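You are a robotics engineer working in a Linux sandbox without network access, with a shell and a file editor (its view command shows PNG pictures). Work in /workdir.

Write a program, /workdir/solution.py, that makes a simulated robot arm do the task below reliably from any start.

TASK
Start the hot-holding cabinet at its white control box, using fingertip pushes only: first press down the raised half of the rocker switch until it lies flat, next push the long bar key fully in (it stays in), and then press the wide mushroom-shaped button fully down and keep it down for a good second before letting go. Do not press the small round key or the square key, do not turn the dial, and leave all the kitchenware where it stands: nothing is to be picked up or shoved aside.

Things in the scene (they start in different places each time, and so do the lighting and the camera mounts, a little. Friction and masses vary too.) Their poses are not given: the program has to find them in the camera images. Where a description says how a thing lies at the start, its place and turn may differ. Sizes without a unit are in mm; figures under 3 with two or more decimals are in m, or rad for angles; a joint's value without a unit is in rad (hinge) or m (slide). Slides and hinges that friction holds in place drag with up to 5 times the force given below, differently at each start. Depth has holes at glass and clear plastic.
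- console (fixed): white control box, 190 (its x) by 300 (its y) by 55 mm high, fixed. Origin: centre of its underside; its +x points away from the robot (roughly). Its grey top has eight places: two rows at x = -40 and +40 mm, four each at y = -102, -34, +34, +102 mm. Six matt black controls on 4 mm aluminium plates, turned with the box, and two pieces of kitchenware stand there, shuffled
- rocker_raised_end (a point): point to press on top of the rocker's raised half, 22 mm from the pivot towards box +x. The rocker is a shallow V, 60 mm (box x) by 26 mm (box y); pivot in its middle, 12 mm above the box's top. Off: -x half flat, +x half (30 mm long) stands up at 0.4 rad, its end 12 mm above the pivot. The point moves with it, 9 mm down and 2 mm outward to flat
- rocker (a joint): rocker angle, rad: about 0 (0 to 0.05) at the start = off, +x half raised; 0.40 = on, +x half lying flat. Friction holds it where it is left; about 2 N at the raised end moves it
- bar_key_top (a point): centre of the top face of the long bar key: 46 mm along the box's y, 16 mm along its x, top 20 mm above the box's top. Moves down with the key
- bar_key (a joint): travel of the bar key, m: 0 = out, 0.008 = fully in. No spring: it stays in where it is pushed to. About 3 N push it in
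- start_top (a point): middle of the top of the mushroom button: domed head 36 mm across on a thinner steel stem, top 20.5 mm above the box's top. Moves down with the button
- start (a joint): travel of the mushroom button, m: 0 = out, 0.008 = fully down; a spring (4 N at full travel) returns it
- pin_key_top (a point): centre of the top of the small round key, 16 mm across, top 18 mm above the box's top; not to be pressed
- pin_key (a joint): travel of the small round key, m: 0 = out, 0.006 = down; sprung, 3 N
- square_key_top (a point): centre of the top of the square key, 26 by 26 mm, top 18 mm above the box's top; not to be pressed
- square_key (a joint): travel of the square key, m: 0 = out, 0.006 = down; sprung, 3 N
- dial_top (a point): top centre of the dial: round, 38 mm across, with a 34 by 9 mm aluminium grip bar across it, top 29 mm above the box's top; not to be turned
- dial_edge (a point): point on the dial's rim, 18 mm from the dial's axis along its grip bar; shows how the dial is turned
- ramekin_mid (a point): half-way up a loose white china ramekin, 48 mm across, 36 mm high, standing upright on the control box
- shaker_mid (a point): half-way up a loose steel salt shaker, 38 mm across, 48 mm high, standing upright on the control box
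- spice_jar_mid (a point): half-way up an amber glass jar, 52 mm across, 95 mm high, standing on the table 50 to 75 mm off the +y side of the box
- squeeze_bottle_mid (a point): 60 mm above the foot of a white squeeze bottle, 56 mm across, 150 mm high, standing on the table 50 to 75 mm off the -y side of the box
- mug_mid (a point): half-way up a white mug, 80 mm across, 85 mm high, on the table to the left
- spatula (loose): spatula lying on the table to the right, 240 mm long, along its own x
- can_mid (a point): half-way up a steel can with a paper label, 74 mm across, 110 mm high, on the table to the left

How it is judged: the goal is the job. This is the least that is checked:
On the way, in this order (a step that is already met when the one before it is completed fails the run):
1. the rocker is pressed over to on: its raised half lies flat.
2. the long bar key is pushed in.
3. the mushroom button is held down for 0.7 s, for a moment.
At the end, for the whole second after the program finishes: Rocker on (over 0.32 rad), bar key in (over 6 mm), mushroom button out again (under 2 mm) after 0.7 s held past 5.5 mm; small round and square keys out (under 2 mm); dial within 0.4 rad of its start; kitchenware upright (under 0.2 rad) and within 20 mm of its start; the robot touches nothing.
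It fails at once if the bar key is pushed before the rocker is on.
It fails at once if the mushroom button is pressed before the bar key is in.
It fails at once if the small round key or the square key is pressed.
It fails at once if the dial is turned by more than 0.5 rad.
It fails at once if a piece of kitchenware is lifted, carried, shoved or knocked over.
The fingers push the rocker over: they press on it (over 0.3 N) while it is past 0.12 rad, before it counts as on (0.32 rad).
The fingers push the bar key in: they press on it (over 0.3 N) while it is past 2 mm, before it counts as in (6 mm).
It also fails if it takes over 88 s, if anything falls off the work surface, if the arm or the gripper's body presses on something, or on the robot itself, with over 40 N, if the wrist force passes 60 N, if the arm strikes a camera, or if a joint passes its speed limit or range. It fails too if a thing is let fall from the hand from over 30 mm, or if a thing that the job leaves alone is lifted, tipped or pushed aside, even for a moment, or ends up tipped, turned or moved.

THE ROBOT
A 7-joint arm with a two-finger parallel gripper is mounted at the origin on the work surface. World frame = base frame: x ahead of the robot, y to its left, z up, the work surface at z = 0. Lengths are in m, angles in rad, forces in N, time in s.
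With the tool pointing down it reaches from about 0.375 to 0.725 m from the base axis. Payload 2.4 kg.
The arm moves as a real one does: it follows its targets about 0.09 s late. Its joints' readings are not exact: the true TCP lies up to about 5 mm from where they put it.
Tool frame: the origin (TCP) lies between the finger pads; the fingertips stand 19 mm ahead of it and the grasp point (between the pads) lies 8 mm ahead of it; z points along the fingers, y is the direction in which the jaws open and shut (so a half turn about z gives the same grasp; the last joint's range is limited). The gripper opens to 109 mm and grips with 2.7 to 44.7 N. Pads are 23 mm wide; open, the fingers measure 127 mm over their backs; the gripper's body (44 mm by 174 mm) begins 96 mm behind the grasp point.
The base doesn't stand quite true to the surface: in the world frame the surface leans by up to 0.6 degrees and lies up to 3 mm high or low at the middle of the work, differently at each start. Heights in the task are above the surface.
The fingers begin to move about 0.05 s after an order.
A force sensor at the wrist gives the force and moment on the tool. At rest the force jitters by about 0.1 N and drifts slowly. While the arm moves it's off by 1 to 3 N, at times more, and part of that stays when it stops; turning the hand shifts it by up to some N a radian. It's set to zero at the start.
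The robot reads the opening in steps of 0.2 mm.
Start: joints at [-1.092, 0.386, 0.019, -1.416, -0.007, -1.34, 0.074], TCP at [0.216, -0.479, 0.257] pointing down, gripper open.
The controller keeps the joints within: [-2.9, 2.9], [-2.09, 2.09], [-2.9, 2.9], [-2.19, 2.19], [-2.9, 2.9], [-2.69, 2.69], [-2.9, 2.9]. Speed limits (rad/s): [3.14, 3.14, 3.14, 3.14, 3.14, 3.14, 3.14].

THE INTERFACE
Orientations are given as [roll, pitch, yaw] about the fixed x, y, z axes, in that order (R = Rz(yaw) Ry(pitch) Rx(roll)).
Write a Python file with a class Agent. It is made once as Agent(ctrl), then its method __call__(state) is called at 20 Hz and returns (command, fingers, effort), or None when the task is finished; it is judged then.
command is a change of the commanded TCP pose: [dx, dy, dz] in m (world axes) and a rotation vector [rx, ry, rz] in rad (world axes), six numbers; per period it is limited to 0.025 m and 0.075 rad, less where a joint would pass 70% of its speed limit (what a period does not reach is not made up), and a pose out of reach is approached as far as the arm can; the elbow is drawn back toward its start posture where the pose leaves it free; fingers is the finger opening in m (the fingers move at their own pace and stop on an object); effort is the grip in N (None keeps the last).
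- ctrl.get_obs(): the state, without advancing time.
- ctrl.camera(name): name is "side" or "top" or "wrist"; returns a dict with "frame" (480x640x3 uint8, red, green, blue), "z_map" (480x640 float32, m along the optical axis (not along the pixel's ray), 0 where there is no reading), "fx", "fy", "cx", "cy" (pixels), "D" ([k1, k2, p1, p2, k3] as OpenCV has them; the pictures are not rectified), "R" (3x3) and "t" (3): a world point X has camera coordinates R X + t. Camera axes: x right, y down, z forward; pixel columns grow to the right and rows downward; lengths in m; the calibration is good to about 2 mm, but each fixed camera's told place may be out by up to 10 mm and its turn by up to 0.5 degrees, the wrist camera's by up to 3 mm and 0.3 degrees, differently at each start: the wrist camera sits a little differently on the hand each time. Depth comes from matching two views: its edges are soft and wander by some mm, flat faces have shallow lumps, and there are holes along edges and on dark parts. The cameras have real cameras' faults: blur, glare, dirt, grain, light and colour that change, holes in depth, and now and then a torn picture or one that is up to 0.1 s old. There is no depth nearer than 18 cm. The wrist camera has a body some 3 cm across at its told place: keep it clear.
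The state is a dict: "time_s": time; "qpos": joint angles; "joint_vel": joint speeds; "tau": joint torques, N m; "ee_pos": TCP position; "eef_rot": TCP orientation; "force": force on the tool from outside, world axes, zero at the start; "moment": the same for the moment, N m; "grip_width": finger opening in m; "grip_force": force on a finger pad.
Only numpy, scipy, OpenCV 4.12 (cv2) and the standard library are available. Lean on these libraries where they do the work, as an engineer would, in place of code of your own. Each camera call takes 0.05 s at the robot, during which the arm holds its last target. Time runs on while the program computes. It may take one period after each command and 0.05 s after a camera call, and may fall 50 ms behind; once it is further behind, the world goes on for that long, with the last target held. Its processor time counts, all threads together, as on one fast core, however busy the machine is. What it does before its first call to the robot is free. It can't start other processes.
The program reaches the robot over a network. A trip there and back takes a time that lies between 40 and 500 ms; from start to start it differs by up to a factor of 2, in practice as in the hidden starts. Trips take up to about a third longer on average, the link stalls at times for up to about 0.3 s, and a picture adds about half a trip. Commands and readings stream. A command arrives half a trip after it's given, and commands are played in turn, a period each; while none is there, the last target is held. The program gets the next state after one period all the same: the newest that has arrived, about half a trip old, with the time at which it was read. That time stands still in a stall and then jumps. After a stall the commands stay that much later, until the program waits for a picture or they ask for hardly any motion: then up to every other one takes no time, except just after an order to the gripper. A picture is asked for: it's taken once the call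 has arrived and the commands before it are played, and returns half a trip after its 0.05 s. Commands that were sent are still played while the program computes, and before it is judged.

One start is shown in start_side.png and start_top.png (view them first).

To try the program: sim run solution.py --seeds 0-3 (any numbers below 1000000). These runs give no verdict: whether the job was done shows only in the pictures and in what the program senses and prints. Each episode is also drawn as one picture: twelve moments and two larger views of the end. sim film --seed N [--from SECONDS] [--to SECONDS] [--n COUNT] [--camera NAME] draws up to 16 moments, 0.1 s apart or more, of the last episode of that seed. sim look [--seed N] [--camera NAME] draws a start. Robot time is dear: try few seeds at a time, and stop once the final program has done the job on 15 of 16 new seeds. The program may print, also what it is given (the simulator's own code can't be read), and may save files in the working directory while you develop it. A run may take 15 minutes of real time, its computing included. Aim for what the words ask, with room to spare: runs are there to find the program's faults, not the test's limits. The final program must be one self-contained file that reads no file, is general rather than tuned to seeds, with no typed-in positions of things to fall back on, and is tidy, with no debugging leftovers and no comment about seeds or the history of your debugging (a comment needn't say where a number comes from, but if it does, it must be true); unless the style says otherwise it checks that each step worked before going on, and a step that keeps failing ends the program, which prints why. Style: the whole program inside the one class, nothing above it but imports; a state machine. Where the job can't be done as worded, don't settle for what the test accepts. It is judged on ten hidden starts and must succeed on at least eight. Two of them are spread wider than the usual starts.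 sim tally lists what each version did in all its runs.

View /workdir/start_side.png

View /workdir/start_top.png

```bash
cd /workdir; ls -la; sim --help; sim run --help; sim look --help; sim film --help; nproc; python3 -V
```

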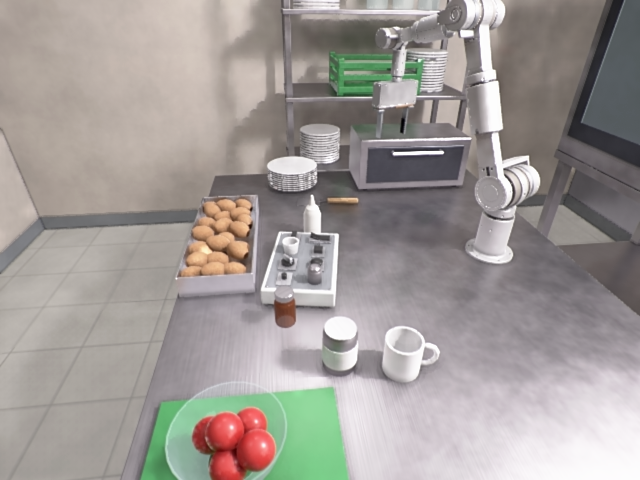

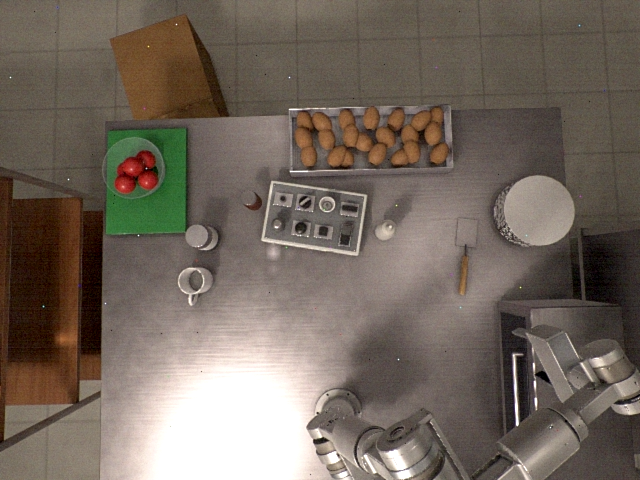

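```text
total 824
drwxr-xr-x  3 agent agent   4096 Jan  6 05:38 .
drwxr-xr-x 23 root  root    4096 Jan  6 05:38 ..
drwxr-xr-x  2 agent agent   4096 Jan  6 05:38 pics
-rw-r--r--  1 agent agent 325241 Jan  1  1970 start_side.png
-rw-r--r--  1 agent agent 501856 Jan  1  1970 start_top.png
usage: sim [-h] {run,look,film,tally} ...

positional arguments:
  {run,look,film,tally}

options:
  -h, --help            show this help message and exit
usage: sim run [-h] [--seeds SEEDS] [--film] program

positional arguments:
  program

options:
  -h, --help     show this help message and exit
  --seeds SEEDS
  --film
usage: sim look [-h] [--seed SEED] [--camera CAMERA]

options:
  -h, --help       show this help message and exit
  --seed SEED
  --camera CAMERA
usage: sim film [-h] [--seed SEED] [--from START] [--to STOP] [--n N]
                [--camera CAMERA]

options:
  -h, --help       show this help message and exit
  --seed SEED
  --from START
  --to STOP
  --n N
  --camera CAMERA
4
Python 3.13.15
```

```bash
cd /workdir; sim look --seed 0 --camera wrist; sim look --seed 1 --camera top; sim look --seed 2; sim tally; ls pics; python3 -c "import cv2,scipy,numpy;print(cv2.__version__,scipy.__version__,numpy.__version__)"; python3 -c "import matplotlib"
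```

```text
picture: /workdir/pics/look_1.png
picture: /workdir/pics/look_2.png
picture: /workdir/pics/look_3.png
no runs yet
look_1.png
look_2.png
look_3.png
4.12.0 1.16.1 2.3.5
Traceback (most recent call last):
  File "<string>", line 1, in <module>
    import matplotlib
ModuleNotFoundError: No module named 'matplotlib'
```

View /workdir/pics/look_1.png

View /workdir/pics/look_2.png

View /workdir/pics/look_3.png

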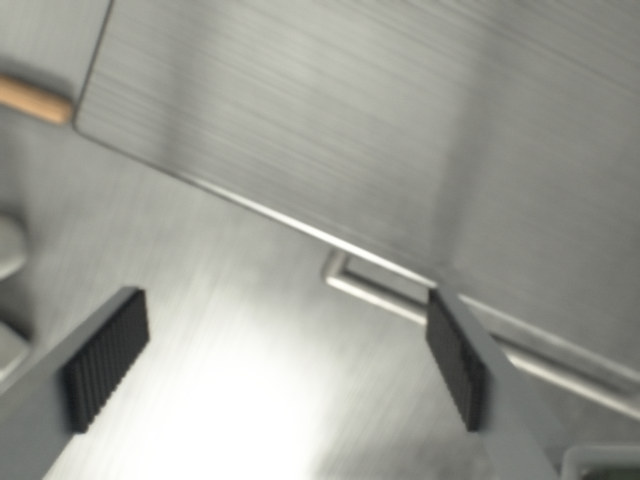

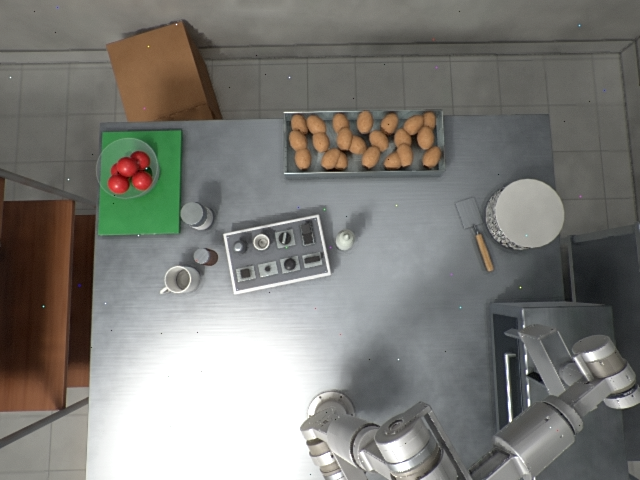

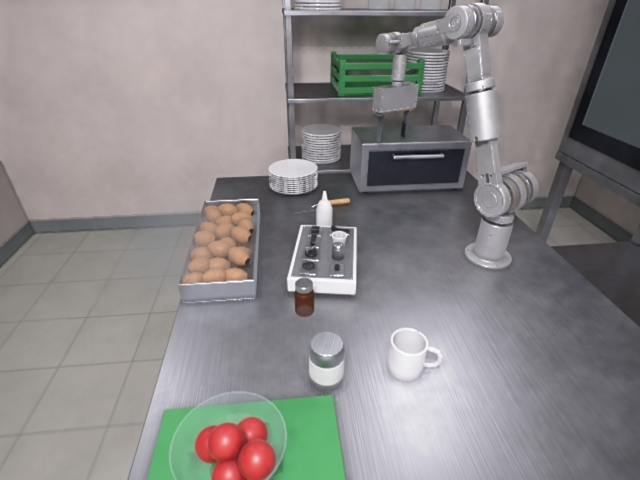

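```bash
cd /workdir; mkdir -p dev data; cat > dev/probe0.py <<'E'
import numpy as np, pickle, time
class Agent:
    def __init__(s, ctrl): s.c=ctrl
    def __call__(s, st):
        d={n:s.c.camera(n) for n in ("top","side","wrist")}
        d['st']=st
        np.set_printoptions(precision=4,suppress=True)
        print(st)
        for n in ("top","side","wrist"):
            c=d[n]; print(n,{k:v for k,v in c.items() if k not in('frame','z_map')}, -np.array(c['R']).T@c['t'])
        pickle.dump(d,open('/workdir/data/p0_%d.pkl'%(time.time()*1000),'wb'))
        return None
E
sim run dev/probe0.py --seeds 0-5 | head -120; ls data pics
```

```text
seed 0: ran (2.6 s)
  peaks (forces smoothed over 0.04 s; joint_speed as a share of its limit): {'wrist_N': 0.09, 'joint_speed': 0.0}
  printed:
    {'time_s': 0.0, 'qpos': array([-1.0897,  0.3882,  0.0219, -1.4193, -0.0048, -1.3418,  0.0759]), 'joint_vel': array([-0.0013, -0.0008, -0.001 ,  0.0002, -0.0007,  0.0011,  0.0003]), 'tau': array([ -0.1616, -19.1516,  -1.0459,   8.4957,  -0.3648,   0.0201,
             0.0122]), 'ee_pos': array([ 0.2181, -0.4757,  0.2549]), 'eef_rot': array([-3.1385,  0.0079, -1.1442]), 'force': array([0., 0., 0.]), 'moment': array([-0.0025, -0.0016, -0.0037]), 'grip_force': 0.0, 'grip_width': 0.108817}
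    top {'fx': 391.65, 'fy': 391.16, 'cx': 327.07, 'cy': 241.83, 'D': array([-0.0529,  0.0621,  0.0002,  0.0004, -0.021 ]), 'R': array([[-0.0102, -0.9999, -0.0038],
           [-0.9958,  0.0105, -0.0907],
           [ 0.0907,  0.0029, -0.9959]]), 't': array([-0.    ,  0.5318,  1.1745])} [ 0.423  -0.009   1.2179]
    side {'fx': 391.97, 'fy': 391.51, 'cx': 324.31, 'cy': 243.04, 'D': array([-0.0529,  0.0582,  0.0001,  0.0002, -0.0191]), 'R': array([[-0.9921,  0.1235,  0.0218],
           [ 0.0471,  0.5277, -0.8481],
           [-0.1162, -0.8404, -0.5294]]), 't': array([0.521 , 0.041 , 1.2413])} [0.6592 0.9572 0.6806]
    wrist {'fx': 486.52, 'fy': 486.52, 'cx': 318.76666666666665, 'cy': 234.52666666666667, 'D': array([0., 0., 0., 0., 0.]), 'R': array([[-0.9101, -0.4144, -0.0036],
           [-0.3998,  0.8755,  0.2715],
           [-0.1093,  0.2485, -0.9624]]), 't': array([-0.0108,  0.4692,  0.5597])} [ 0.2389 -0.5544  0.4112]
seed 1: ran (2.63 s)
  peaks (forces smoothed over 0.04 s; joint_speed as a share of its limit): {'wrist_N': 0.06, 'joint_speed': 0.0}
  printed:
    {'time_s': 0.0, 'qpos': array([-1.0943,  0.3857,  0.0219, -1.4193, -0.0047, -1.3417,  0.0754]), 'joint_vel': array([-0.0005, -0.0004,  0.0013,  0.0009,  0.001 ,  0.001 ,  0.0005]), 'tau': array([  0.1338, -23.9036,  -1.0168,   8.529 ,  -0.3639,   0.0533,
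             0.012 ]), 'ee_pos': array([ 0.2159, -0.4766,  0.2562]), 'eef_rot': array([-3.1383,  0.0053, -1.1482]), 'force': array([0., 0., 0.]), 'moment': array([ 0.0037, -0.0084,  0.0025]), 'grip_force': 0.0, 'grip_width': 0.108817}
    top {'fx': 391.65, 'fy': 391.16, 'cx': 327.07, 'cy': 241.83, 'D': array([-0.0529,  0.0621,  0.0002,  0.0004, -0.021 ]), 'R': array([[-0.02  , -0.9998, -0.0047],
           [-0.9955,  0.0203, -0.0925],
           [ 0.0925,  0.0028, -0.9957]]), 't': array([0.0245, 0.5226, 1.1906])} [0.4106 0.0106 1.2339]
    side {'fx': 391.97, 'fy': 391.51, 'cx': 324.31, 'cy': 243.04, 'D': array([-0.0529,  0.0582,  0.0001,  0.0002, -0.0191]), 'R': array([[-0.9884,  0.1517, -0.0094],
           [ 0.0881,  0.5215, -0.8487],
           [-0.1238, -0.8397, -0.5288]]), 't': array([0.5152, 0.0148, 1.2638])} [0.6644 0.9753 0.6857]
    wrist {'fx': 486.52, 'fy': 486.52, 'cx': 318.76666666666665, 'cy': 234.52666666666667, 'D': array([0., 0., 0., 0., 0.]), 'R': array([[-0.9117, -0.4108, -0.0039],
           [-0.3966,  0.8777,  0.269 ],
           [-0.1071,  0.2467, -0.9631]]), 't': array([-0.011 ,  0.4698,  0.5598])} [ 0.2362 -0.555   0.4127]
seed 2: ran (2.54 s)
  peaks (forces smoothed over 0.04 s; joint_speed as a share of its limit): {'wrist_N': 0.11, 'joint_speed': 0.0}
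  printed:
    {'time_s': 0.0, 'qpos': array([-1.0897,  0.3857,  0.0218, -1.4193, -0.0056, -1.3417,  0.0739]), 'joint_vel': array([ 0.0011, -0.0001,  0.0009, -0.0006,  0.0019, -0.0009, -0.0002]), 'tau': array([ -0.1153, -23.863 ,  -1.0587,   8.5161,  -0.3639,   0.0692,
            -0.0021]), 'ee_pos': array([ 0.2179, -0.4758,  0.2563]), 'eef_rot': array([-3.1392,  0.0052, -1.142 ]), 'force': array([0., 0., 0.]), 'moment': array([ 0.0009,  0.0048, -0.0026]), 'grip_force': 0.0, 'grip_width': 0.108817}
    top {'fx': 391.65, 'fy': 391.16, 'cx': 327.07, 'cy': 241.83, 'D': array([-0.0529,  0.0621,  0.0002,  0.0004, -0.021 ]), 'R': array([[ 0.0139, -0.9997,  0.0182],
           [-0.9949, -0.0156, -0.0994],
           [ 0.0997, -0.0167, -0.9949]]), 't': array([-0.012 ,  0.5348,  1.195 ])} [0.4131 0.0163 1.2422]
    side {'fx': 391.97, 'fy': 391.51, 'cx': 324.31, 'cy': 243.04, 'D': array([-0.0529,  0.0582,  0.0001,  0.0002, -0.0191]), 'R': array([[-0.9938,  0.1112,  0.0006],
           [ 0.0603,  0.5439, -0.837 ],
           [-0.0934, -0.8317, -0.5473]]), 't': array([0.5418, 0.029 , 1.2653])} [0.6549 0.9764 0.7164]
    wrist {'fx': 486.52, 'fy': 486.52, 'cx': 318.76666666666665, 'cy': 234.52666666666667, 'D': array([0., 0., 0., 0., 0.]), 'R': array([[-0.9092, -0.4164, -0.003 ],
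           [-0.4018,  0.8753,  0.2689],
           [-0.1093,  0.2457, -0.9632]]), 't': array([-0.0123,  0.4699,  0.5598])} [ 0.2388 -0.554   0.4128]
seed 3: ran (2.52 s)
  peaks (forces smoothed over 0.04 s; joint_speed as a share of its limit): {'wrist_N': 0.21, 'joint_speed': 0.0}
  printed:
    {'time_s': 0.0, 'qpos': array([-1.0896,  0.3857,  0.0218, -1.4193, -0.0046, -1.3395,  0.0759]), 'joint_vel': array([ 0.0005,  0.0002,  0.0004, -0.0008,  0.002 ,  0.0005,  0.0008]), 'tau': array([ -0.2112, -24.047 ,  -1.0781,   8.4863,  -0.4001,  -0.0225,
             0.0224]), 'ee_pos': array([ 0.2185, -0.4762,  0.2562]), 'eef_rot': array([-3.138 ,  0.0031, -1.1442]), 'force': array([0., 0., 0.]), 'moment': array([-0.0024, -0.0034, -0.0052]), 'grip_force': 0.0, 'grip_width': 0.108817}
    top {'fx': 391.65, 'fy': 391.16, 'cx': 327.07, 'cy': 241.83, 'D': array([-0.0529,  0.0621,  0.0002,  0.0004, -0.021 ]), 'R': array([[ 0.0236, -0.9997, -0.009 ],
           [-0.9968, -0.0229, -0.076 ],
           [ 0.0758,  0.0107, -0.9971]]), 't': array([0.0061, 0.5086, 1.2045])} [0.4155 0.0048 1.2397]
    side {'fx': 391.97, 'fy': 391.51, 'cx': 324.31, 'cy': 243.04, 'D': array([-0.0529,  0.0582,  0.0001,  0.0002, -0.0191]), 'R': array([[-0.9922,  0.1246, -0.0037],
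           [ 0.0658,  0.498 , -0.8647],
           [-0.1059, -0.8582, -0.5023]]), 't': array([0.5064, 0.0523, 1.2537])} [0.6318 0.9867 0.6769]
    wrist {'fx': 486.52, 'fy': 486.52, 'cx': 318.76666666666665, 'cy': 234.52666666666667, 'D': array([0., 0., 0., 0., 0.]), 'R': array([[-0.9101, -0.4144, -0.004 ],
           [-0.4003,  0.8766,  0.2669],
           [-0.1071,  0.2445, -0.9637]]), 't': array([-0.0106,  0.4713,  0.559 ])} [ 0.2389 -0.5543  0.4129]
seed 4: ran (2.7 s)
  peaks (forces smoothed over 0.04 s; joint_speed as a share of its limit): {'wrist_N': 0.05, 'joint_speed': 0.0}
  printed:
    {'time_s': 0.0, 'qpos': array([-1.0943,  0.3857,  0.0219, -1.4193, -0.0047, -1.3417,  0.0753]), 'joint_vel': array([-0.    , -0.0009, -0.0001,  0.0001,  0.0018, -0.0008, -0.0002]), 'tau': array([  0.1108, -23.9814,  -1.0335,   8.5013,  -0.3754,   0.0025,
            -0.0053]), 'ee_pos': array([ 0.2159, -0.4766,  0.2562]), 'eef_rot': array([-3.1383,  0.0053, -1.1482]), 'force': array([0., 0., 0.]), 'moment': array([ 0.0096, -0.0069,  0.0104]), 'grip_force': 0.0, 'grip_width': 0.108817}
    top {'fx': 391.65, 'fy': 391.16, 'cx': 327.07, 'cy': 241.83, 'D': array([-0.0529,  0.0621,  0.0002,  0.0004, -0.021 ]), 'R': array([[ 0.0093, -0.9999, -0.0136],
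           [-0.9952, -0.0079, -0.098 ],
           [ 0.0978,  0.0144, -0.9951]]), 't': array([0.0114, 0.5288, 1.1923])} [ 0.4095 -0.0016  1.2384]
    side {'fx': 391.97, 'fy': 391.51, 'cx': 324.31, 'cy': 243.04, 'D': array([-0.0529,  0.0582,  0.0001,  0.0002, -0.0191]), 'R': array([[-0.9854,  0.1694,  0.0142],
           [ 0.0788,  0.529 , -0.845 ],
           [-0.1506, -0.8315, -0.5346]]), 't': array([0.498 , 0.0389, 1.2658])} [0.6783 0.9476 0.7026]
    wrist {'fx': 486.52, 'fy': 486.52, 'cx': 318.76666666666665, 'cy': 234.52666666666667, 'D': array([0., 0., 0., 0., 0.]), 'R': array([[-0.9117, -0.4108, -0.0038],
           [-0.3966,  0.8777,  0.269 ],
           [-0.1071,  0.2468, -0.9631]]), 't': array([-0.011 ,  0.4698,  0.5598])} [ 0.2362 -0.555   0.4127]
seed 5: ran (2.69 s)
  peaks (forces smoothed over 0.04 s; joint_speed as a share of its limit): {'wrist_N': 0.16, 'joint_speed': 0.0}
  printed:
    {'time_s': 0.0, 'qpos': array([-1.0897,  0.3857,  0.0219, -1.4164, -0.0047, -1.3419,  0.0754]), 'joint_vel': array([-0.0001, -0.0012,  0.0009,  0.0002,  0.0028, -0.0007,  0.0027]), 'tau': array([ -0.0921, -23.818 ,  -1.0423,  10.4587,  -0.3677,   0.0559,
             0.0257]), 'ee_pos': array([ 0.2186, -0.4766,  0.2572]), 'eef_rot': array([-3.1381,  0.0026, -1.1437]), 'force': array([0., 0., 0.]), 'moment': array([-0.0008,  0.0022,  0.0035]), 'grip_force': 0.0, 'grip_width': 0.108817}
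    top {'fx': 391.65, 'fy': 391.16, 'cx': 327.07, 'cy': 241.83, 'D': array([-0.0529,  0.0621,  0.0002,  0.0004, -0.021 ]), 'R': array([[-0.0189, -0.9998,  0.0088],
           [-0.9961,  0.018 , -0.0869],
           [ 0.0867, -0.0104, -0.9962]]), 't': array([0.0069, 0.5171, 1.1825])} [0.4126 0.0099 1.2228]
    side {'fx': 391.97, 'fy': 391.51, 'cx': 324.31, 'cy': 243.04, 'D': array([-0.0529,  0.0582,  0.0001,  0.0002, -0.0191]), 'R': array([[-0.9901,  0.1388, -0.0217],
           [ 0.0916,  0.5204, -0.849 ],
           [-0.1066, -0.8426, -0.528 ]]), 't': array([0.5146, 0.0356, 1.2523])} [0.6397 0.9652 0.7026]
    wrist {'fx': 486.52, 'fy': 486.52, 'cx': 318.76666666666665, 'cy': 234.52666666666667, 'D': array([0., 0., 0., 0., 0.]), 'R': array([[-0.9099, -0.4148, -0.004 ],
           [-0.4008,  0.8766,  0.2663],
           [-0.107 ,  0.2439, -0.9639]]), 't': array([-0.0109,  0.4717,  0.5598])} [ 0.2391 -0.5546  0.414 ]
6 run
data:
p0_1799215143242.pkl
p0_1799215143288.pkl
p0_1799215143502.pkl
p0_1799215143779.pkl
p0_1799215147985.pkl
p0_1799215148188.pkl

pics:
look_1.png
look_2.png
look_3.png
```

```bash
cd /workdir; cat > dev/v0.py <<'E'
import numpy as np, pickle, glob, cv2
from scipy.spatial.transform import Rotation as Rot
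np.set_printoptions(precision=4,suppress=True)
def cloud(c):
    K=np.array([[c['fx'],0,c['cx']],[0,c['fy'],c['cy']],[0,0,1]])
    u,v=np.meshgrid(np.arange(640.),np.arange(480.))
    n=cv2.undistortPoints(np.stack([u,v],-1).reshape(-1,1,2),K,c['D']).reshape(480,640,2)
    z=c['z_map'][...,None]
    return (np.concatenate([n*z,z],-1)-c['t'])@c['R']
rows=[]
for f in sorted(glob.glob('data/p0*')):
    d=pickle.load(open(f,'rb')); c=d['top']; P=cloud(c)
    h=cv2.applyColorMap(np.clip((P[...,2]+.02)/.14*255,0,255).astype('uint8'),cv2.COLORMAP_TURBO); h[c['z_map']==0]=0
    rows.append(cv2.resize(np.vstack([c['frame'][100:320,190:450],h[100:320,190:450]]),None,fx=1.5,fy=1.5))
    R=Rot.from_euler('xyz',d['st']['eef_rot']).as_matrix(); w=d['wrist']
    print(R.T@(-w['R'].T@w['t']-d['st']['ee_pos']), (R.T@w['R'].T).ravel())
cv2.imwrite('pics/v.png',np.vstack([np.hstack(rows[:3]),np.hstack(rows[3:])])[...,::-1])
E
python3 dev/v0.py
```

View /workdir/pics/v.png

```text
[ 0.079   0.0131 -0.1569] [ 0.0008 -0.9645 -0.2639  1.      0.0009 -0.0003  0.0006 -0.2639  0.9645]
[ 0.079   0.0131 -0.1569] [ 0.0007 -0.9645 -0.2639  1.      0.0009 -0.0004  0.0006 -0.2639  0.9645]
[ 0.079   0.0131 -0.157 ] [ 0.0008 -0.9646 -0.2639  1.      0.0009 -0.0004  0.0006 -0.2639  0.9646]
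[ 0.079   0.0132 -0.157 ] [ 0.0007 -0.9645 -0.2639  1.      0.0008 -0.0003  0.0005 -0.2639  0.9645]
[ 0.079   0.0131 -0.1569] [ 0.0007 -0.9645 -0.2639  1.      0.0009 -0.0004  0.0006 -0.2639  0.9645]
[ 0.079   0.0131 -0.157 ] [ 0.0007 -0.9646 -0.2638  1.      0.0008 -0.0003  0.0005 -0.2638  0.9646]
```

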